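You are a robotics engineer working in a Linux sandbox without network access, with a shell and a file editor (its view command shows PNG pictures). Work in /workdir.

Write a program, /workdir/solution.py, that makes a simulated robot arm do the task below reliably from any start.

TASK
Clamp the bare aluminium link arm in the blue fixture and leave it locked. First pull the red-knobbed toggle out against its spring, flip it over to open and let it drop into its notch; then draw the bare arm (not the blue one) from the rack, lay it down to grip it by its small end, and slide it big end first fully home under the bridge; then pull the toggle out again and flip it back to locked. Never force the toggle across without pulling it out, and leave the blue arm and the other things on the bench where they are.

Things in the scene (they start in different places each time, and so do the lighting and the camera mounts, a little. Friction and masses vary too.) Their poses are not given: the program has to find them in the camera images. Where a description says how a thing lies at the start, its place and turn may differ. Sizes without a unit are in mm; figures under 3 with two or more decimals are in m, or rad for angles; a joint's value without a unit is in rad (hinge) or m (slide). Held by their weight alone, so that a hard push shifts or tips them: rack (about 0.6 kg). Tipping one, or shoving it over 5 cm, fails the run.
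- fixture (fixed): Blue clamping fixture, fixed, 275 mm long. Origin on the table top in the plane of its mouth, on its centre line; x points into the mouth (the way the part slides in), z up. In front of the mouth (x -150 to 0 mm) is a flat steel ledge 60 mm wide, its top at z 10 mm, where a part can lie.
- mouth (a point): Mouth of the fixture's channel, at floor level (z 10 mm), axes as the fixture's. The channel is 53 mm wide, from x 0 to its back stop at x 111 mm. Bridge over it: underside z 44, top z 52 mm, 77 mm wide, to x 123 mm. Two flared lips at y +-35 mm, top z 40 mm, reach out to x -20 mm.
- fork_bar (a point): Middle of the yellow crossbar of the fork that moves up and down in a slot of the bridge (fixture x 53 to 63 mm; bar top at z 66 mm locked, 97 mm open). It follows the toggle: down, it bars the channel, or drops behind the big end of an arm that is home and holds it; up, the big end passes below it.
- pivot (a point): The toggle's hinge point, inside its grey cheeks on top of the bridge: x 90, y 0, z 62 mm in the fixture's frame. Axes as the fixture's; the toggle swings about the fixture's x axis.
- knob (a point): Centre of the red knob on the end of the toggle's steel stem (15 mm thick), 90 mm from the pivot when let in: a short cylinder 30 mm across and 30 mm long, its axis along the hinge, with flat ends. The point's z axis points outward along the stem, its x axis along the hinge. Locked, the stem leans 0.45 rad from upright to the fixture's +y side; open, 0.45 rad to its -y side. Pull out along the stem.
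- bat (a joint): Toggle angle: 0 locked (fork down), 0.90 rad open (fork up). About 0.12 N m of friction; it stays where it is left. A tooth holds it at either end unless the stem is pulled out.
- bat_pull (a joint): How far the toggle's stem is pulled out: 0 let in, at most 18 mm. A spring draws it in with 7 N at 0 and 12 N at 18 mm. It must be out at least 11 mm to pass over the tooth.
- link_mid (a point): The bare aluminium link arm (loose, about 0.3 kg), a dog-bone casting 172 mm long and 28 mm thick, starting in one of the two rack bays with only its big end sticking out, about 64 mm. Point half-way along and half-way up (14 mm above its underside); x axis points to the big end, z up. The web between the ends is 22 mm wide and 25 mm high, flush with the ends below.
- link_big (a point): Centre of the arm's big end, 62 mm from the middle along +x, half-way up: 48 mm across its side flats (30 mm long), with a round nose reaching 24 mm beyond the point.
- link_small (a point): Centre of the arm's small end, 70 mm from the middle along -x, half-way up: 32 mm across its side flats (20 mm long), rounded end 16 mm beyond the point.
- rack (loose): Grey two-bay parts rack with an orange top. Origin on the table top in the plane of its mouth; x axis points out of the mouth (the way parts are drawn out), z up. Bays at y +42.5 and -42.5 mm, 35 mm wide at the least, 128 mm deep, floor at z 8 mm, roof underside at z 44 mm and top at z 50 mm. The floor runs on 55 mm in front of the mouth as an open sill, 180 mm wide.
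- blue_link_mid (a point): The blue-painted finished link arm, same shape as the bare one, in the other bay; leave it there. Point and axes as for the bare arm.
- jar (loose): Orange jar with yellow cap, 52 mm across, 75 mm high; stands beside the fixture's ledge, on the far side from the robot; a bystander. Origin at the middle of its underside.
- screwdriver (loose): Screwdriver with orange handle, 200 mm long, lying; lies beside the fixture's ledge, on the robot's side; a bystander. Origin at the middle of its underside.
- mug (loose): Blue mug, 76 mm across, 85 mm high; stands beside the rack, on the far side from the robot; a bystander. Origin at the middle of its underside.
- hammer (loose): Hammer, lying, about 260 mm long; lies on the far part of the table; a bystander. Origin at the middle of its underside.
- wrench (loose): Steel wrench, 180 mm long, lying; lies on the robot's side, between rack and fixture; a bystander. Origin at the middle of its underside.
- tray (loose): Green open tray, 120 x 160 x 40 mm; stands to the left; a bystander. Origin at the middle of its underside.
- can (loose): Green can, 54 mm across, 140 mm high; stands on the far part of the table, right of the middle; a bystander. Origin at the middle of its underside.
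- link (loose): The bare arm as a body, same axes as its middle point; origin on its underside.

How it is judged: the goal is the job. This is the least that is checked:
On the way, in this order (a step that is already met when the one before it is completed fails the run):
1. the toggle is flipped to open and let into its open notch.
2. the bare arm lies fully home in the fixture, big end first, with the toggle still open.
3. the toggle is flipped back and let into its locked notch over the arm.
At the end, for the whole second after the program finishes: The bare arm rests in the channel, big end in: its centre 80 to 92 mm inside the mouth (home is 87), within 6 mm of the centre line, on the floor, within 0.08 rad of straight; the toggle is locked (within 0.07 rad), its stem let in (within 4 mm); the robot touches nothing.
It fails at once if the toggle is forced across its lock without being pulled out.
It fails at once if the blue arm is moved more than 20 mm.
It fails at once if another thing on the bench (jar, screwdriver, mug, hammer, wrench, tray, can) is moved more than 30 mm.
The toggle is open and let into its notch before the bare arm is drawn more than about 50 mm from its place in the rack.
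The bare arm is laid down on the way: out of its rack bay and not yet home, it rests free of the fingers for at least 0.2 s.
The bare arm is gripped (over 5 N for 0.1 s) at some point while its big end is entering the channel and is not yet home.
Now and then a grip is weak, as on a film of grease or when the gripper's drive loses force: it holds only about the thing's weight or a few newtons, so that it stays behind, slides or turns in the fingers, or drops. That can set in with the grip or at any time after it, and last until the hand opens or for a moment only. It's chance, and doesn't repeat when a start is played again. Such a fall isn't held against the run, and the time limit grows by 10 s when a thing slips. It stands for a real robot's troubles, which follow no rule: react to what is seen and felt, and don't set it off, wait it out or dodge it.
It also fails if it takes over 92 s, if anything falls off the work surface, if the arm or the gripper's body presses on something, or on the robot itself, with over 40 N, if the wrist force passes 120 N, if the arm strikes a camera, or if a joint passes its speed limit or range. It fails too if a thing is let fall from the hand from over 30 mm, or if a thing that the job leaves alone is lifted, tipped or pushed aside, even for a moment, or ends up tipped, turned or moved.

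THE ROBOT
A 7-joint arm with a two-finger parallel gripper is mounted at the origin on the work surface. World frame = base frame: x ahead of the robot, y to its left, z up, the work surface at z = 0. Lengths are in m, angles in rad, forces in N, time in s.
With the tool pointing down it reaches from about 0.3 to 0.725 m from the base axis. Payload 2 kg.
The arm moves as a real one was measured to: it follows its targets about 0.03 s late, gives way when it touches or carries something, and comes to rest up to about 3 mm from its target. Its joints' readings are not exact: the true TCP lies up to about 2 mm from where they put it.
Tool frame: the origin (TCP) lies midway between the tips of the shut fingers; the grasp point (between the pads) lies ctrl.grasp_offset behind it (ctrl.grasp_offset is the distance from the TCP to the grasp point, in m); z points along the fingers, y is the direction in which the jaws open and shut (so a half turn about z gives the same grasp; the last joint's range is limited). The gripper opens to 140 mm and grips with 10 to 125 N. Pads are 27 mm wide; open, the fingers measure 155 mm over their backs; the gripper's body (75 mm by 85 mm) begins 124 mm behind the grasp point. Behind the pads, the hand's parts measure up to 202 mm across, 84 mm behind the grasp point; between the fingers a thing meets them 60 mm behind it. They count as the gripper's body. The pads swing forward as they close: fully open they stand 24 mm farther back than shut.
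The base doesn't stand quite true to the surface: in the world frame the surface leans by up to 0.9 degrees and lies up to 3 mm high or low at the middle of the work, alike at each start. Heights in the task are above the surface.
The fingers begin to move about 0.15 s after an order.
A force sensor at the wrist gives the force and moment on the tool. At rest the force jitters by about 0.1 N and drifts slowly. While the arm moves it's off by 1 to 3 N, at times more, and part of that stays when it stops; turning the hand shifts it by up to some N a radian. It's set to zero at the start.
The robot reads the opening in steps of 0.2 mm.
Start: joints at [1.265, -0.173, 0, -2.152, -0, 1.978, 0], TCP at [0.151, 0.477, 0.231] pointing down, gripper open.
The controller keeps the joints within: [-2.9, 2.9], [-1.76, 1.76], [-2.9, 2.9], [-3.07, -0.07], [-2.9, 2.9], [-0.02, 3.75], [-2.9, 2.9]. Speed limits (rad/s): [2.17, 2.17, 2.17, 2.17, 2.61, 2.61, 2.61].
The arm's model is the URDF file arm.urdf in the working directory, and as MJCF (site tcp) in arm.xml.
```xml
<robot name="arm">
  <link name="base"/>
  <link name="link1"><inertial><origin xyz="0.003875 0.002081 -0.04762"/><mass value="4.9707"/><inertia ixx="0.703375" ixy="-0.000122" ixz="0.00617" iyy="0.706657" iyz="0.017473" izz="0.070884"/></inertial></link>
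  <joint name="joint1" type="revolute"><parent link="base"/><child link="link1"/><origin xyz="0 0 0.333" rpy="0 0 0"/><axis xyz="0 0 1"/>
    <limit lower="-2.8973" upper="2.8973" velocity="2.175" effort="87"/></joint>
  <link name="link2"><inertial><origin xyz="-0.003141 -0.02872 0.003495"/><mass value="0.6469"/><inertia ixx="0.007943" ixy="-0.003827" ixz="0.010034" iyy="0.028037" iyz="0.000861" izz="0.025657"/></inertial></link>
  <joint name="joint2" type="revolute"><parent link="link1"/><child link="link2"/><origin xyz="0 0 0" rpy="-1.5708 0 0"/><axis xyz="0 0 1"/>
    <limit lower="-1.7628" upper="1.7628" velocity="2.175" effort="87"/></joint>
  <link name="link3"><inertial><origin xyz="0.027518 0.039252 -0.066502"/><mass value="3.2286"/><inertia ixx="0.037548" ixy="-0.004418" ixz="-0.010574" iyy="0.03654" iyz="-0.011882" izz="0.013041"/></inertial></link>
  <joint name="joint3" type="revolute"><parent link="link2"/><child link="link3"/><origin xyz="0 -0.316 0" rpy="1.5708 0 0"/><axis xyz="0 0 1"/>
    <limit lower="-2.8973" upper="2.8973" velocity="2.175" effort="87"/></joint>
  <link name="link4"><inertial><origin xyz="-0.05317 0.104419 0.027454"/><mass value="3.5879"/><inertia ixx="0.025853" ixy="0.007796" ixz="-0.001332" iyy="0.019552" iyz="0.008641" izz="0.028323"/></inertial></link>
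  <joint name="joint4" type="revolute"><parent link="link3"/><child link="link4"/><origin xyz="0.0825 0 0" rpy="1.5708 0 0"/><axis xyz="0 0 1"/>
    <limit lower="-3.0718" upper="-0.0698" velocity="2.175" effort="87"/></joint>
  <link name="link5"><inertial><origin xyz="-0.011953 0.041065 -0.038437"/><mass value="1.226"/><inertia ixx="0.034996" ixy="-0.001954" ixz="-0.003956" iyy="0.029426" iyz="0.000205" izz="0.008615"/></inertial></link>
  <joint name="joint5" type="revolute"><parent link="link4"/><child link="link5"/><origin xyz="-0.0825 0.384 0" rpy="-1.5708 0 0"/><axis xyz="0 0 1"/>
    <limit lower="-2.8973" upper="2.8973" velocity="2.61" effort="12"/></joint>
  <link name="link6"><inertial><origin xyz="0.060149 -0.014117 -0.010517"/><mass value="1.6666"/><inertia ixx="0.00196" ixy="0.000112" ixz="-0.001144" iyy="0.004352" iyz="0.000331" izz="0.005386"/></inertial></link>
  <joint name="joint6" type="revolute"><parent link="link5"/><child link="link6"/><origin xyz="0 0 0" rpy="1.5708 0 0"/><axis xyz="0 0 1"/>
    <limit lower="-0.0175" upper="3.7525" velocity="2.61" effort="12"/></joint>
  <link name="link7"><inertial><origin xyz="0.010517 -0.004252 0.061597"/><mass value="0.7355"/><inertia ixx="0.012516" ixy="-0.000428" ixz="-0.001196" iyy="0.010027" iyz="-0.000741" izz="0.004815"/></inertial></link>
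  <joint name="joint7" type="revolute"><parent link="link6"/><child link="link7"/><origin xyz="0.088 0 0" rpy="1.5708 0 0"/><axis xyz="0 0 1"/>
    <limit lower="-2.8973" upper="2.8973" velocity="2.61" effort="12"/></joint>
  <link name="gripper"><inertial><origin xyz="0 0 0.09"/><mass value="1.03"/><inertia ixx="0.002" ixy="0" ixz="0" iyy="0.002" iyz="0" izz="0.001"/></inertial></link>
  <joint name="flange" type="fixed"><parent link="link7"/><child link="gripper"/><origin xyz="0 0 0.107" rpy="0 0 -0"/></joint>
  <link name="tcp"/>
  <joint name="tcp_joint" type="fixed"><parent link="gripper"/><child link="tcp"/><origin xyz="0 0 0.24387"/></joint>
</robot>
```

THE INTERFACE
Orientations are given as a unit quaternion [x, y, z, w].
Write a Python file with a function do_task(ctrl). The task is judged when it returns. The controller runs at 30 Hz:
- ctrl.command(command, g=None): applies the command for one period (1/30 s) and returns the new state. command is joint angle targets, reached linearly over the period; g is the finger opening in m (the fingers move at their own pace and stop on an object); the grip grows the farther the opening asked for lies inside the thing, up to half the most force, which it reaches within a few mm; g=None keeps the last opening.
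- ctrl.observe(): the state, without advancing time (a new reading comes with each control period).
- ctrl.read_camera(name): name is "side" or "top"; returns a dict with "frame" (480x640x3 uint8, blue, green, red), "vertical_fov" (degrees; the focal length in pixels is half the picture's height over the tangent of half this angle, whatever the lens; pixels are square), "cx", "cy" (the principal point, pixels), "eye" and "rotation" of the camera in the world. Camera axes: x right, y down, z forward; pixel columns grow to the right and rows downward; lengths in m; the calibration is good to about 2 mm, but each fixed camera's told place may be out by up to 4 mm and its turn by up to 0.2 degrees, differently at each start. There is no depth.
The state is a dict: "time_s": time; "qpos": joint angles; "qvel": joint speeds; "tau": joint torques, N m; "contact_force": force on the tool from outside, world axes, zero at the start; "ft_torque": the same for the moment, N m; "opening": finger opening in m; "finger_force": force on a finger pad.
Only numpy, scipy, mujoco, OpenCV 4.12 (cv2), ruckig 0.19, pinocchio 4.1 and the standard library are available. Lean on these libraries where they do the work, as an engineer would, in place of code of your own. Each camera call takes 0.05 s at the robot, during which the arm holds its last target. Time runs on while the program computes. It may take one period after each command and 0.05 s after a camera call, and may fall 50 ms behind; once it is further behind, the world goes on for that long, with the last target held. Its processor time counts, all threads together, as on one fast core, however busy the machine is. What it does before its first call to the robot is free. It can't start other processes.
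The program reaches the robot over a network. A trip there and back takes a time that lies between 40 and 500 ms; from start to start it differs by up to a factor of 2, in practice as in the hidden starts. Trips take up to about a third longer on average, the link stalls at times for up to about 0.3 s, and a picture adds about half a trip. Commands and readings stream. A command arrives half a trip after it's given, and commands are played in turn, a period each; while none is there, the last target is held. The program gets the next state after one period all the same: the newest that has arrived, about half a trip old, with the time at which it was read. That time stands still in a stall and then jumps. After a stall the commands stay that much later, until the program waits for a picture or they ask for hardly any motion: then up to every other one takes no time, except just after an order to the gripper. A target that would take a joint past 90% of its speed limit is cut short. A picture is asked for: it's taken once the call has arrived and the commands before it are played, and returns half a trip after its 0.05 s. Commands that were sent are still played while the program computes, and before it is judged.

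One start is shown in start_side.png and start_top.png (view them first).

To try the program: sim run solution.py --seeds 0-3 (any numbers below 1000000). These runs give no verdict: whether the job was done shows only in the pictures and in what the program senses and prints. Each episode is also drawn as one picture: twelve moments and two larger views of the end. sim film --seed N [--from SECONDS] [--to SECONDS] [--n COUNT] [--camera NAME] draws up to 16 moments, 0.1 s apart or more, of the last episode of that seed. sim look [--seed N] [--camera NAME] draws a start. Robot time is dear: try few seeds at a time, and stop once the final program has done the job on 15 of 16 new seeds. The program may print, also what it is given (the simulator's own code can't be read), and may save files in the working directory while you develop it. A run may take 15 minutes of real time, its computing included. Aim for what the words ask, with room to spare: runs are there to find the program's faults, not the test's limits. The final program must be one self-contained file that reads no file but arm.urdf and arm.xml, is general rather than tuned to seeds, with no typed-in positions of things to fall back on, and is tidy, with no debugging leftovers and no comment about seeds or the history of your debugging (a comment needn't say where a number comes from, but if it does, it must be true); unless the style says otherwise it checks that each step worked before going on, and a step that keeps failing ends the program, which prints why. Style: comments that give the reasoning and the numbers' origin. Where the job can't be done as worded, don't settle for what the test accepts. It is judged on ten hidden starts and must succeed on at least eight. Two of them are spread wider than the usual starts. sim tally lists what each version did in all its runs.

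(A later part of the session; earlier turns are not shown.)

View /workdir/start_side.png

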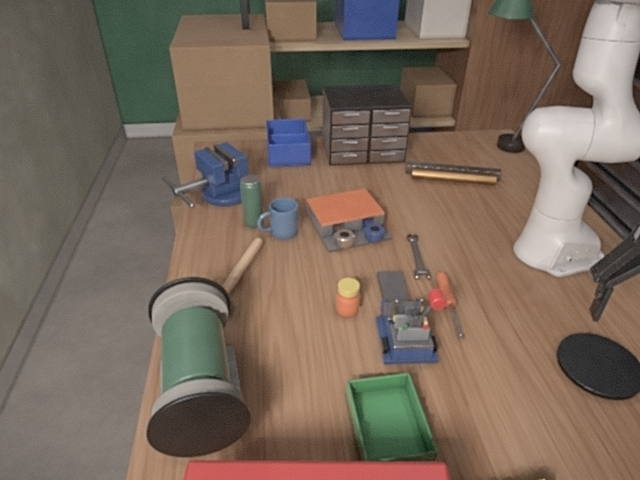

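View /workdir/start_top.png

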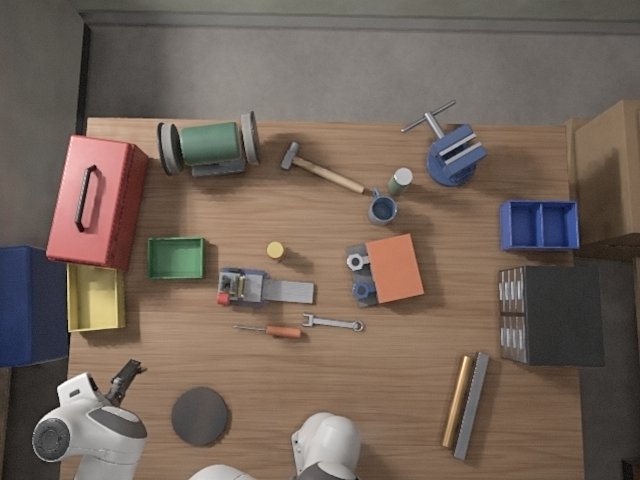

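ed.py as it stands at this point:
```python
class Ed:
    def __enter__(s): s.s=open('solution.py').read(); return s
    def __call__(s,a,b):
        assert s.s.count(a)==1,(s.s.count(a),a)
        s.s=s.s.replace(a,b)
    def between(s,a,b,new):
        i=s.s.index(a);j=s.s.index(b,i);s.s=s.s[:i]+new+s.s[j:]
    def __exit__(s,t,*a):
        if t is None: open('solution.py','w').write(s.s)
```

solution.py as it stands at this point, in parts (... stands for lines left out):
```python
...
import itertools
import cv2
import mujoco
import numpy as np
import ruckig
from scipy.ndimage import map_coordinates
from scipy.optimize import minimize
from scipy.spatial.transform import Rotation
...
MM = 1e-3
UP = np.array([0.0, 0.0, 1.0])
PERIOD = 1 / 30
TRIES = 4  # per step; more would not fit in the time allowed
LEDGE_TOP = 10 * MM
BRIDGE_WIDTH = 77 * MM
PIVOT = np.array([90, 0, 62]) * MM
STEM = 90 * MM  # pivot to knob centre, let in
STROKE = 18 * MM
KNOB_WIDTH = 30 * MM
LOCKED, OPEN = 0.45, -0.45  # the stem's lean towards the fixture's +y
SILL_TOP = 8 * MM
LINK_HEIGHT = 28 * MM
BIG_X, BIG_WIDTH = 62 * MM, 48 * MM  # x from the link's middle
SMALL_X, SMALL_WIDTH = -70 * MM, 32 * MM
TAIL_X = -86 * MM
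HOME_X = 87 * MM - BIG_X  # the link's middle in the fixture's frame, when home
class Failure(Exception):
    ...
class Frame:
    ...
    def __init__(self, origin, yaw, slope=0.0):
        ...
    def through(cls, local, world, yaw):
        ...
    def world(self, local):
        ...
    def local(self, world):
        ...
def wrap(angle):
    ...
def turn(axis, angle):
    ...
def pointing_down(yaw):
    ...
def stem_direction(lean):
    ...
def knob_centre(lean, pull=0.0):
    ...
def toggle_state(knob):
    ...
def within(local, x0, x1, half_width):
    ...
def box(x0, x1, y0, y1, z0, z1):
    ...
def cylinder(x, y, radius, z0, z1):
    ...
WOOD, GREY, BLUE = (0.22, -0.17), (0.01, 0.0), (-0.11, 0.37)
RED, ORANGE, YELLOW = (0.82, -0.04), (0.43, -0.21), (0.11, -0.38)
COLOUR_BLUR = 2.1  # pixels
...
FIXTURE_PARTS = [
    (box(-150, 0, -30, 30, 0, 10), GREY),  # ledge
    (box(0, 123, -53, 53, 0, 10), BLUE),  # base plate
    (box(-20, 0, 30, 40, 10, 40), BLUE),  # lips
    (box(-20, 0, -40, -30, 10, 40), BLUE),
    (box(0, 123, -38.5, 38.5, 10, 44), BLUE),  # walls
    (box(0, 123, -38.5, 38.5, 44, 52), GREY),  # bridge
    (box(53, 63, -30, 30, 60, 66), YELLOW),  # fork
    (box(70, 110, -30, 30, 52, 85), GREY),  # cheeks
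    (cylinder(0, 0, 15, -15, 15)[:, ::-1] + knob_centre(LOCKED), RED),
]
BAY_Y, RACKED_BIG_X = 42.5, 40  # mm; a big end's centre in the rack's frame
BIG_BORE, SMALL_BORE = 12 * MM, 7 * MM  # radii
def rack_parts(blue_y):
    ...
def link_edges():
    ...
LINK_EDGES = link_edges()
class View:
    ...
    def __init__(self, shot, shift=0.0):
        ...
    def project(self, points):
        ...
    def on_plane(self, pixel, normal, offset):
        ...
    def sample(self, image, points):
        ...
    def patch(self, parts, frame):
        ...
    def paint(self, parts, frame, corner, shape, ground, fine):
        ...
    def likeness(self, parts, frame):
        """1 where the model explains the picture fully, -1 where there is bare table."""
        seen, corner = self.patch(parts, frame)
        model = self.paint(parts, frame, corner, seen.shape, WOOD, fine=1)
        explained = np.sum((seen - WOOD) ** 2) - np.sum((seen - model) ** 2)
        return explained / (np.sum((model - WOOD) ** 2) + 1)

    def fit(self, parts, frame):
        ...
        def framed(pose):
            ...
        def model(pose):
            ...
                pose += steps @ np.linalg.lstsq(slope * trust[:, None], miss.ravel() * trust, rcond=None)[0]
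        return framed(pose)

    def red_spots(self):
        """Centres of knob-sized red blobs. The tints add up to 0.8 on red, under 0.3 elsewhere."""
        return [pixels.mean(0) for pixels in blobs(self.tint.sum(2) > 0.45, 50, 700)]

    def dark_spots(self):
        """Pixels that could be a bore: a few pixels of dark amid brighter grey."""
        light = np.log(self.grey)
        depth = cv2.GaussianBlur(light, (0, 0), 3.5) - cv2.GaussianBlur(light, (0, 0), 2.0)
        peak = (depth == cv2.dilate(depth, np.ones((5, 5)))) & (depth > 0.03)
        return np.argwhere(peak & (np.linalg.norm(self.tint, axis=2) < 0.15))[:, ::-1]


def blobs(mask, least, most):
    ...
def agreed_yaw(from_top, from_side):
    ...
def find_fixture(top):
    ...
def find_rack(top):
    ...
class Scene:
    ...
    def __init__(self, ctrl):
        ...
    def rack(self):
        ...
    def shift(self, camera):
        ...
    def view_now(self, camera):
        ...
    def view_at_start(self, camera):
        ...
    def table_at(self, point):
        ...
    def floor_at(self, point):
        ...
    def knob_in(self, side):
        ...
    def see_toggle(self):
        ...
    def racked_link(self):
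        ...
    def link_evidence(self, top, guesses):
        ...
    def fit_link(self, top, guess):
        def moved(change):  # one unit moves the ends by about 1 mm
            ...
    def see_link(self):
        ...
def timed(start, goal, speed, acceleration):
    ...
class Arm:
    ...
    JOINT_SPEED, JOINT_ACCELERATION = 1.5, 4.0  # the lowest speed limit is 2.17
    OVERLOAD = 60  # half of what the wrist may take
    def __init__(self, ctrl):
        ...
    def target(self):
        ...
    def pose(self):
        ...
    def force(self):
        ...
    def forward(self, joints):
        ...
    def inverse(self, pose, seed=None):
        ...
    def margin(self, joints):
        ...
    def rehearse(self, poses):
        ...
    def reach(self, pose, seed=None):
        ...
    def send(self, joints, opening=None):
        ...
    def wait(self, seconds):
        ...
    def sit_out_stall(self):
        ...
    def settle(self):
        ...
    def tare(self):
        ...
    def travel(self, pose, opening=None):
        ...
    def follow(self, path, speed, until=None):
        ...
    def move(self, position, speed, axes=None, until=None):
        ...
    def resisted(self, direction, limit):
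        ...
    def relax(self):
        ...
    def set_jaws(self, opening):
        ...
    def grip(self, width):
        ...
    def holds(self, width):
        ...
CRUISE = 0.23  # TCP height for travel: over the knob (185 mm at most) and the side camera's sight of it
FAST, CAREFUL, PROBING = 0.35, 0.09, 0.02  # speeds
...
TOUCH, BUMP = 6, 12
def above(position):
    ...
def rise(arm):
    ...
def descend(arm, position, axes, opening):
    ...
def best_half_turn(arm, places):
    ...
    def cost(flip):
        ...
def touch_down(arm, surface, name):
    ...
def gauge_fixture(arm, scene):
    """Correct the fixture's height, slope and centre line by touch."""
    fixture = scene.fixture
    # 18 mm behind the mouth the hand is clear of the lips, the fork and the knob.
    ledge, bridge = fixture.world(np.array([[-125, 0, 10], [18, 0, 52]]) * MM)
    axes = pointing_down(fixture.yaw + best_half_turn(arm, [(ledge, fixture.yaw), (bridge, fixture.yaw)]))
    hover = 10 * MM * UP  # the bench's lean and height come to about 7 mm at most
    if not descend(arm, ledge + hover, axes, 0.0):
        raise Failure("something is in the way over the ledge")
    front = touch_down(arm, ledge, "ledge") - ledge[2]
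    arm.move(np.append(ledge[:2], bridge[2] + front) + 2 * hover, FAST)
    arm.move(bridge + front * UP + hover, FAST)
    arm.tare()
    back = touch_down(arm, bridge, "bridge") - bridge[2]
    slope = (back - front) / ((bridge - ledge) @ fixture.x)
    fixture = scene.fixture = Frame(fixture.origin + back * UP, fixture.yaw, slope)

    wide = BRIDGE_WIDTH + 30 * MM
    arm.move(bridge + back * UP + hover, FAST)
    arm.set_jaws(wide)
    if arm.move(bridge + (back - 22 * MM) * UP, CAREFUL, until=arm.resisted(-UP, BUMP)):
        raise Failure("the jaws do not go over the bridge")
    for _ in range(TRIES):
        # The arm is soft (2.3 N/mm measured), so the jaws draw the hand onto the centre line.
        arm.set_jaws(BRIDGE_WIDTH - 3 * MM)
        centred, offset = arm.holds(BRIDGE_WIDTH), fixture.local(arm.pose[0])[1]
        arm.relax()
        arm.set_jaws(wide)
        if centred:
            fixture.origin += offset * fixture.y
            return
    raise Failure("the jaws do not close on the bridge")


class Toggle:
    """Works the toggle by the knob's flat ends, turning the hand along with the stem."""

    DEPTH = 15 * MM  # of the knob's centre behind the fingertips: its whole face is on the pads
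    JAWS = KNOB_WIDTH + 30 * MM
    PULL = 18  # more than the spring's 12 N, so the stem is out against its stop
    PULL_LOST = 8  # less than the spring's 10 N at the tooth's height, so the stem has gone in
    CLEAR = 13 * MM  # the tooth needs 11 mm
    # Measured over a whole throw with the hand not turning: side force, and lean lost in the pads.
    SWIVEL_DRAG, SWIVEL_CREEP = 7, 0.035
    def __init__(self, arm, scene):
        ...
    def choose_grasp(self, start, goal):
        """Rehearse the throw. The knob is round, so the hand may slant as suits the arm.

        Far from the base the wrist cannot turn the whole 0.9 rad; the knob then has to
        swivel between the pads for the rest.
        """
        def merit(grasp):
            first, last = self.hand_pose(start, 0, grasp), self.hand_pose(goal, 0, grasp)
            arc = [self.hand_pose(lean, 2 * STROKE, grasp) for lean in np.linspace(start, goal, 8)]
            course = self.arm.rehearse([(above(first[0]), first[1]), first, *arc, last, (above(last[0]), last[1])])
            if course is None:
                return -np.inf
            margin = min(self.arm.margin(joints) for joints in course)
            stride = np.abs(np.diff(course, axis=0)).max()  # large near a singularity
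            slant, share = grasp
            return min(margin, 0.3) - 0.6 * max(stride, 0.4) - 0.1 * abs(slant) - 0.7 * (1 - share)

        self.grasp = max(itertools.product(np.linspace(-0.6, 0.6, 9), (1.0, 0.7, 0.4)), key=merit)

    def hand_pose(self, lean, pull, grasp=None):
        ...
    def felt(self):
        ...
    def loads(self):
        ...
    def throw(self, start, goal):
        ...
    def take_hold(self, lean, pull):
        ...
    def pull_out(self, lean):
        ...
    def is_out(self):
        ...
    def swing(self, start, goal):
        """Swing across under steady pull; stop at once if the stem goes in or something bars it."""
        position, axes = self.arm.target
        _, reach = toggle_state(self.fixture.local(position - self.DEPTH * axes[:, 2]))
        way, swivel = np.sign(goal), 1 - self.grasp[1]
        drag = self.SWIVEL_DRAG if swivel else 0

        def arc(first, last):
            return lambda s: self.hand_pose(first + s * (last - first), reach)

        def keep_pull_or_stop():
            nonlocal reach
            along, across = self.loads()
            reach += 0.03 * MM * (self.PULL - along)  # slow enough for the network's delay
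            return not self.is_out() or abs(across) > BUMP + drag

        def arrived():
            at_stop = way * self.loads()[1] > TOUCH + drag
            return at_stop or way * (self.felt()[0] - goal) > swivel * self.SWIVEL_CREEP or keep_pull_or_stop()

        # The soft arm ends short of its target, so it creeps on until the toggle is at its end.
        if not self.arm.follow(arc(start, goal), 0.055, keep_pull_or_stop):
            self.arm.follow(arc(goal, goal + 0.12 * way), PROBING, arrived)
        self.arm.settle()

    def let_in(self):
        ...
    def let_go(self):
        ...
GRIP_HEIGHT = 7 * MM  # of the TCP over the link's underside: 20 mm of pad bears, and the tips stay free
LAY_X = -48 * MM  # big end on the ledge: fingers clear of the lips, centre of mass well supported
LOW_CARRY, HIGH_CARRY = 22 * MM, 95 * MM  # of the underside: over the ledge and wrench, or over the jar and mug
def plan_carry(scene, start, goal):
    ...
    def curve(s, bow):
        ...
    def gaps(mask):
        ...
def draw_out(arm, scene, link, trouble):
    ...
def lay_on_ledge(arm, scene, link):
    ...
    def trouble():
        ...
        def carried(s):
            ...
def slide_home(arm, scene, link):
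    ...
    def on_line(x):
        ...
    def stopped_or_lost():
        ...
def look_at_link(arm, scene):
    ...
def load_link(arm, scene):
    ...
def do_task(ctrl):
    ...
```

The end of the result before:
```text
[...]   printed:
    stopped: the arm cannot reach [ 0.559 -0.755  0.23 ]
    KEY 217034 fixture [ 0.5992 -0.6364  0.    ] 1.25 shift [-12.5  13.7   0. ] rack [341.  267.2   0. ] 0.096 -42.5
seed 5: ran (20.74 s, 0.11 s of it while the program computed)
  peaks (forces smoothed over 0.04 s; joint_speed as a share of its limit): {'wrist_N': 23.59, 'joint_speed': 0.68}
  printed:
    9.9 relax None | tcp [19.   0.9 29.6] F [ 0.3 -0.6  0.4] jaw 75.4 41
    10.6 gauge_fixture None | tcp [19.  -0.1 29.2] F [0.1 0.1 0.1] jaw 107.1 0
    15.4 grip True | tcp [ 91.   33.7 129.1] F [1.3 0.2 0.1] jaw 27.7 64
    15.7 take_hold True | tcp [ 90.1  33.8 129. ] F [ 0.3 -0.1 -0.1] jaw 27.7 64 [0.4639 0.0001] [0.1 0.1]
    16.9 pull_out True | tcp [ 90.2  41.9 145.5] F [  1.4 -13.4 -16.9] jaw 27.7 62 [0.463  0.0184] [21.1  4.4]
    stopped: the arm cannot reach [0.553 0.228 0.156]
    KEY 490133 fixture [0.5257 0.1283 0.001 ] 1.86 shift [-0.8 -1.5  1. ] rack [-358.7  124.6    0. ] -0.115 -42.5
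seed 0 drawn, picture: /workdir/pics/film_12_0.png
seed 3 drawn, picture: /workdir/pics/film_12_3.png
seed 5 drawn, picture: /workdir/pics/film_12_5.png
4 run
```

```bash
cd /workdir; cat > rp.py <<'E'
import pickle,numpy as np
from solution import *
np.set_printoptions(suppress=True,precision=3,linewidth=160)
class C:
    def __init__(s,k): s.L,s.S,s.E,s.o=pickle.load(open(f'data/r{k}.pkl','rb'))
    def observe(s): return s.L[0][2] if s.L else dict(qpos=np.zeros(7))
    def read_camera(s,n): return [c for m,i,c in s.S if m==n][0]
E
python3 - <<'E'
from rp import *
c=C('217034');top=View(c.read_camera('top'));k=knob_centre(LOCKED)
for px in top.red_spots():
    sp=top.on_plane(px,UP,k[2]);print(px,sp,max(top.likeness(FIXTURE_PARTS,Frame.through(k,sp,y)) for y in np.arange(-3.14,3.14,.08)))
cv2.imwrite('pics/a.png',np.hstack([c.read_camera('top')['frame'],c.read_camera('side')['frame']]))
print([len(b) for b in blobs(top.tint.sum(2)>.45,10,700)])
c=C('490133');a=Arm(c);sc=Scene(c);sc.fixture=Frame(c.o,sc.fixture.yaw,.012);T=Toggle(a,sc);T.choose_grasp(.45,-.45);print(T.grasp)
q=c.L[-1][0];print(q)
for l in np.linspace(.45,-.45,13):
    q=a.inverse(T.hand_pose(l,.028),q);print(q)
    if q is None:break
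p,R=T.hand_pose(.45,0);print(a.rehearse([(above(p),R),(p,R)]+[T.hand_pose(l,.036) for l in np.linspace(.45,-.45,8)]))
E
```

View /workdir/pics/a.png

```text
[531.051 224.845] [ 0.61  -0.561  0.143] 3.0400759485701565
[253.95  301.683] [0.386 0.213 0.143] 0.932684215612101
[690, 101]
(np.float64(0.0), 1.0)
[ 0.384  0.718 -0.021 -1.071  0.046  1.34   0.069]
[ 0.383 -0.432  0.047 -2.804 -0.133  2.816  0.263]
[ 0.41  -0.377  0.018 -2.7   -0.103  2.693  0.227]
[ 0.426 -0.313 -0.001 -2.591 -0.076  2.574  0.196]
[ 0.434 -0.241 -0.014 -2.478 -0.052  2.459  0.169]
[ 0.438 -0.163 -0.024 -2.361 -0.032  2.346  0.146]
[ 0.438 -0.08  -0.03  -2.239 -0.014  2.233  0.127]
[ 0.437  0.009 -0.035 -2.112  0.     2.121  0.111]
[ 0.433  0.103 -0.039 -1.979  0.013  2.007  0.097]
[ 0.428  0.203 -0.041 -1.837  0.024  1.89   0.086]
[ 0.422  0.31  -0.042 -1.685  0.033  1.77   0.077]
[ 0.414  0.426 -0.042 -1.519  0.042  1.645  0.07 ]
[ 0.406  0.555 -0.041 -1.329  0.049  1.509  0.066]
[ 0.396  0.709 -0.039 -1.094  0.056  1.354  0.064]
[[ 0.409 -0.523  0.027 -2.668 -0.097  2.589  0.222]
 [ 0.351 -0.327  0.069 -2.792 -0.157  2.909  0.282]
 [ 0.386 -0.461  0.048 -2.806 -0.123  2.789  0.255]
 [ 0.424 -0.353  0.003 -2.62  -0.081  2.584  0.203]
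 [ 0.44  -0.224 -0.022 -2.422 -0.043  2.389  0.159]
 [ 0.444 -0.078 -0.037 -2.211 -0.013  2.197  0.125]
 [ 0.44   0.083 -0.046 -1.984  0.012  2.003  0.099]
 [ 0.432  0.262 -0.05  -1.733  0.031  1.802  0.079]
 [ 0.419  0.466 -0.052 -1.439  0.047  1.585  0.066]
 [ 0.4    0.728 -0.048 -1.044  0.062  1.323  0.062]]
```

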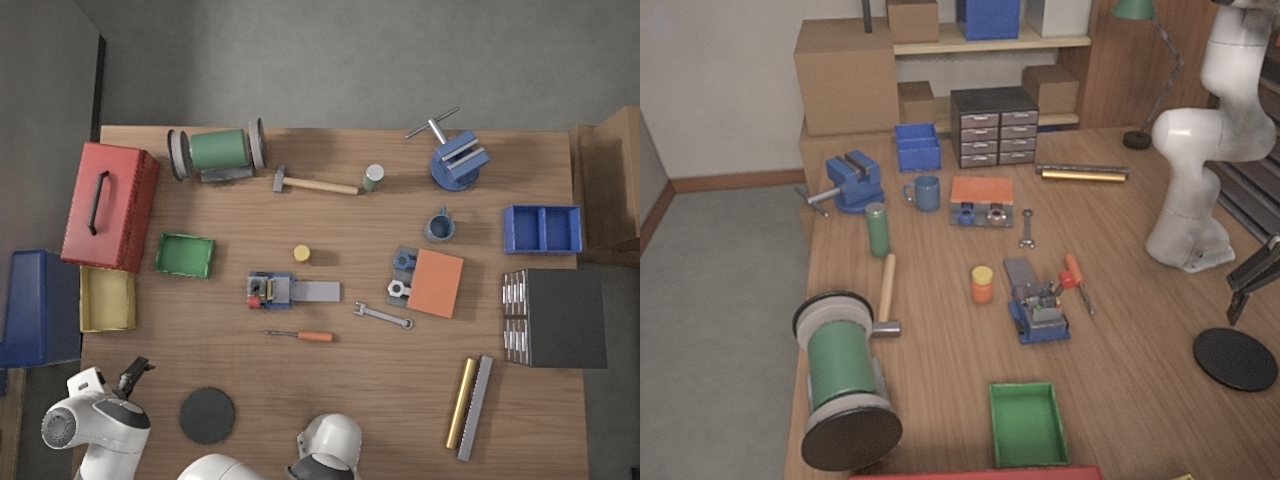

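```bash
cd /workdir; python3 - <<'E'
from ed import Ed
with Ed() as r:
    r("fully, -1 where","fully, 0 where")
    r.between("        explained = np.sum","\n    def fit(",'''        contrast = np.sum((model - WOOD) ** 2, axis=2)
        miss = np.sum((seen - model) ** 2, axis=2)
        return 1 - (miss[contrast > 0.003].sum() + 1) / (contrast.sum() + 1)
''')
    r.between('        """Centres of knob-sized','\n    def dark_spots','''        """Centres of knob-sized red blobs. The two tints add up to 0.8 on red, but 0.2 on orange."""
        red = (self.tint.sum(axis=2) > 0.45) & (self.tint[..., 0] > 0.35)
        return [pixels.mean(0) for pixels in blobs(red, 40, 700)]
''')
    r("    CLEAR = 13 * MM  # the tooth needs 11 mm\n","    CLEAR = 13 * MM  # the tooth needs 11 mm\n    OVERRUN = 0.1  # of the target past the notch; the hand was measured to trail it by up to 0.08\n")
    r("goal + 0.12 * way","goal + self.OVERRUN * way")
    r("np.linspace(start, goal, 8)]","np.linspace(start, end, 9)]")
    r("        def merit(grasp):","        end = goal + self.OVERRUN * np.sign(goal)\n\n        def merit(grasp):")
E
sim look --seed 100 --camera top; python3 -c "
import cv2,glob
for f in glob.glob('pics/look*'):print(f,cv2.imread(f).shape)"
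mkdir -p looks; for s in $(seq 100 139); do for c in top side; do f=$(sim look --seed $s --camera $c | sed 's/picture: //'); mv $f looks/${s}_$c.png; done; done; ls looks | wc -l
```

```text
picture: /workdir/pics/look_2.png
pics/look_1.png (480, 640, 3)
pics/look_2.png (480, 640, 3)
80
```

```bash
cd /workdir; cat > t6.py <<'E'
from rp import *
base=C('217034');tiles=[]
class L:
    def __init__(s,k): s.k=k
    def read_camera(s,n): return dict(base.read_camera('top'),frame=cv2.imread(f'looks/{s.k}_top.png'))
for k in range(100,140):
    c=L(k);top=View(c.read_camera('top'))
    try: sc=Scene(c)
    except Failure as e: print(k,e);continue
    F=sc.fixture;l=sc.racked_link();R=sc.rack
    side=View(dict(base.read_camera('side'),frame=cv2.imread(f'looks/{k}_side.png')))
    st=np.append(R.world([.18,-sc.blue_y*MM,0])[:2],l.yaw);cur,h=plan_carry(sc,st,np.append(F.world([LAY_X,0,0])[:2],l.yaw+wrap(F.yaw-l.yaw)))
    ar=lambda v:[len(b) for b in blobs((v.tint.sum(2)>.45)&(v.tint[...,0]>.35),10,700)]
    print(k,F.origin[:2],'%.2f'%F.yaw,'lk %.2f %.2f (%.2f)'%(top.likeness(FIXTURE_PARTS,find_fixture(top)),top.likeness(rack_parts(sc.blue_y),R),top.likeness(rack_parts(-sc.blue_y),R)),F.local(R.origin)[:2],(R.local(l.world([BIG_X,0,0]))*1e3).round(1)[:2],sc.link_evidence(top,[l]),np.median(top.tint[200:400,200:450].reshape(-1,2),0),ar(top),ar(side),h)
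    u=top.project(F.origin).astype(int)-[50,55];t=cv2.resize(c.read_camera('top')['frame'][u[1]:u[1]+110,u[0]:u[0]+200],None,fx=2,fy=2)
    for s in np.linspace(0,1,4):
        x,y,w=cur(s);P=(top.project(Frame([x,y,.03],w).world([[.024,0,0],[-.148,0,0]]))-u)*2
        cv2.line(t,*[tuple(map(int,p)) for p in P],(0,255,0) if h<.05 else (0,0,255),1)
    tiles.append(t)
cv2.imwrite('pics/a.png',np.vstack([np.hstack(tiles[i:i+5]) for i in range(0,len(tiles)-4,5)]))
E
OMP_NUM_THREADS=1 python3 t6.py
```

View /workdir/pics/a.png

```text
100 [0.499 0.186] 1.33 lk 0.91 0.94 (0.84) [-0.366 -0.11 ] [ 41.  -41.9] [0.352] [ 0.184 -0.146] [68] [235] 0.022
101 [0.531 0.142] 1.46 lk 0.93 0.96 (0.76) [-0.418 -0.039] [ 42.8 -42.7] [0.381] [ 0.191 -0.143] [146, 94] [227] 0.022
102 [0.498 0.133] 1.48 lk 0.93 0.96 (0.80) [-0.376 -0.095] [42.2 43. ] [0.38] [ 0.232 -0.146] [151, 75] [189] 0.022
103 [0.539 0.207] 1.55 lk 0.93 0.97 (0.80) [-0.35   0.036] [40.5 44.1] [0.373] [ 0.199 -0.157] [109] [283] 0.022
104 [0.645 0.207] 1.35 lk 0.92 0.98 (0.81) [-0.39  -0.025] [ 42.5 -43. ] [0.382] [ 0.198 -0.145] [90, 176] [262] 0.022
105 [0.559 0.121] 1.58 lk 0.93 0.95 (0.77) [-0.437  0.041] [42.7 42.9] [0.381] [ 0.18  -0.152] [100, 149] [225] 0.022
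106 [0.511 0.05 ] 1.70 lk 0.93 0.96 (0.80) [-0.314  0.106] [42.6 42.9] [0.387] [ 0.198 -0.14 ] [85] [217] 0.095
107 [0.509 0.121] 1.75 lk 0.91 0.95 (0.83) [-0.39   0.091] [ 41.3 -41.5] [0.38] [ 0.184 -0.156] [80] [214] 0.022
108 [0.537 0.197] 1.46 lk 0.95 0.95 (0.77) [-0.428  0.04 ] [42.  43.1] [0.393] [ 0.181 -0.153] [97, 110] [262] 0.022
109 [0.502 0.242] 1.26 lk 0.94 0.98 (0.81) [-0.387 -0.102] [ 42.  -43.1] [0.391] [ 0.205 -0.142] [11, 19, 99] [257] 0.022
110 [0.513 0.103] 1.31 lk 0.95 0.98 (0.78) [-0.38  -0.089] [ 42.3 -42.3] [0.381] [ 0.209 -0.144] [96] [233] 0.022
111 [0.451 0.099] 1.47 lk 0.95 0.96 (0.82) [-0.366 -0.062] [ 42.2 -42. ] [0.381] [ 0.217 -0.14 ] [101, 105] [229] 0.022
112 [0.507 0.119] 1.27 lk 0.94 0.97 (0.79) [-0.393 -0.108] [40.6 43.8] [0.374] [ 0.257 -0.172] [102] [212] 0.022
113 [ 0.5   -0.018] 1.66 lk 0.96 0.97 (0.79) [-0.328 -0.007] [39.3 42.4] [0.364] [ 0.172 -0.173] [18, 93] [202] 0.022
114 [0.622 0.194] 1.84 lk 0.90 0.96 (0.78) [-0.361  0.179] [ 42.6 -43.1] [0.372] [ 0.168 -0.162] [30, 86] [253] 0.022
115 [0.563 0.125] 1.82 lk 0.90 0.96 (0.81) [-0.387  0.176] [ 42.7 -43. ] [0.392] [ 0.219 -0.146] [20, 128, 73] [211] 0.022
116 [0.504 0.083] 1.47 lk 0.92 0.91 (0.79) [-0.399 -0.112] [ 42.8 -43.6] [0.357] [ 0.198 -0.137] [95] [215] 0.022
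117 [0.409 0.205] 1.31 lk 0.95 0.93 (0.80) [-0.368 -0.132] [ 42.4 -42.6] [0.374] [ 0.215 -0.184] [98] [227] 0.022
118 [0.604 0.126] 1.44 lk 0.93 0.98 (0.80) [-0.443 -0.021] [42.2 43.8] [0.378] [ 0.213 -0.16 ] [99] [245] 0.022
119 [0.558 0.204] 1.59 lk 0.91 0.97 (0.77) [-0.376  0.03 ] [43.7 45.4] [0.392] [ 0.172 -0.139] [92] [265] 0.022
120 [0.549 0.051] 1.71 lk 0.94 0.98 (0.80) [-0.336  0.079] [ 42.3 -41.8] [0.385] [ 0.191 -0.137] [134, 98] [197] 0.022
121 [0.538 0.107] 1.66 lk 0.93 0.94 (0.81) [-0.348  0.036] [ 40.7 -42.3] [0.366] [ 0.214 -0.151] [87] [201] 0.022
122 [0.482 0.114] 1.35 lk 0.92 0.94 (0.79) [-0.356 -0.155] [ 42.  -41.4] [0.371] [ 0.195 -0.143] [82] [233] 0.022
123 [0.475 0.204] 1.35 lk 0.94 0.96 (0.81) [-0.389 -0.106] [40.7 43.1] [0.358] [ 0.171 -0.144] [18, 110] [270, 10] 0.022
124 [0.631 0.171] 1.76 lk 0.92 0.98 (0.78) [-0.372  0.091] [42.1 44.3] [0.377] [ 0.217 -0.146] [93, 233] [235] 0.022
125 [0.481 0.182] 1.72 lk 0.91 0.96 (0.81) [-0.374  0.057] [42.1 44.3] [0.366] [ 0.182 -0.142] [177, 11, 72] [252] 0.022
126 [0.644 0.232] 1.48 lk 0.93 0.98 (0.81) [-0.397 -0.02 ] [42.1 43.7] [0.362] [ 0.194 -0.173] [88] [258] 0.022
127 [0.503 0.14 ] 1.68 lk 0.92 0.97 (0.80) [-0.42   0.021] [ 42.  -41.7] [0.354] [ 0.213 -0.141] [84] [237] 0.022
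128 [0.588 0.11 ] 1.75 lk 0.90 0.94 (0.76) [-0.349  0.106] [40.3 43.5] [0.374] [ 0.17  -0.159] [97] [224] 0.022
129 [0.456 0.174] 1.87 lk 0.93 0.96 (0.80) [-0.343  0.057] [43.3 44. ] [0.375] [ 0.218 -0.163] [89] [236] 0.022
130 [0.443 0.063] 1.52 lk 0.92 0.96 (0.81) [-0.379  0.031] [ 42.  -41.6] [0.363] [ 0.193 -0.136] [85] [190] 0.022
131 [0.525 0.055] 1.54 lk 0.95 0.98 (0.80) [-0.381  0.059] [42.2 43.6] [0.378] [ 0.208 -0.165] [385, 95] [225] 0.022
132 [0.431 0.092] 1.39 lk 0.96 0.96 (0.78) [-0.39  -0.127] [ 42.1 -43.1] [0.392] [ 0.246 -0.157] [100] [216] 0.022
133 [0.527 0.133] 1.65 lk 0.94 0.96 (0.76) [-0.391  0.072] [42.1 42.9] [0.372] [ 0.171 -0.143] [72] [248] 0.022
134 [0.503 0.071] 1.78 lk 0.93 0.96 (0.82) [-0.341  0.151] [40.7 43.2] [0.364] [ 0.202 -0.169] [39, 49, 97] [213] 0.095
135 [0.473 0.17 ] 1.91 lk 0.93 0.93 (0.75) [-0.349  0.163] [42.5 42.5] [0.389] [ 0.214 -0.138] [92] [262] 0.095
136 [0.495 0.108] 1.64 lk 0.89 0.97 (0.81) [-0.355  0.018] [42.3 44.2] [0.375] [ 0.175 -0.158] [85] [211] 0.022
137 [0.559 0.075] 1.46 lk 0.93 0.98 (0.77) [-0.383  0.013] [40.  42.7] [0.364] [ 0.199 -0.144] [80] [179] 0.022
138 [0.502 0.178] 1.74 lk 0.93 0.91 (0.80) [-0.421  0.066] [ 42.1 -41.8] [0.376] [ 0.222 -0.132] [106] [269] 0.022
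139 [0.414 0.151] 1.40 lk 0.95 0.94 (0.80) [-0.344 -0.079] [ 42.  -42.6] [0.386] [ 0.176 -0.146] [85] [228] 0.022
```

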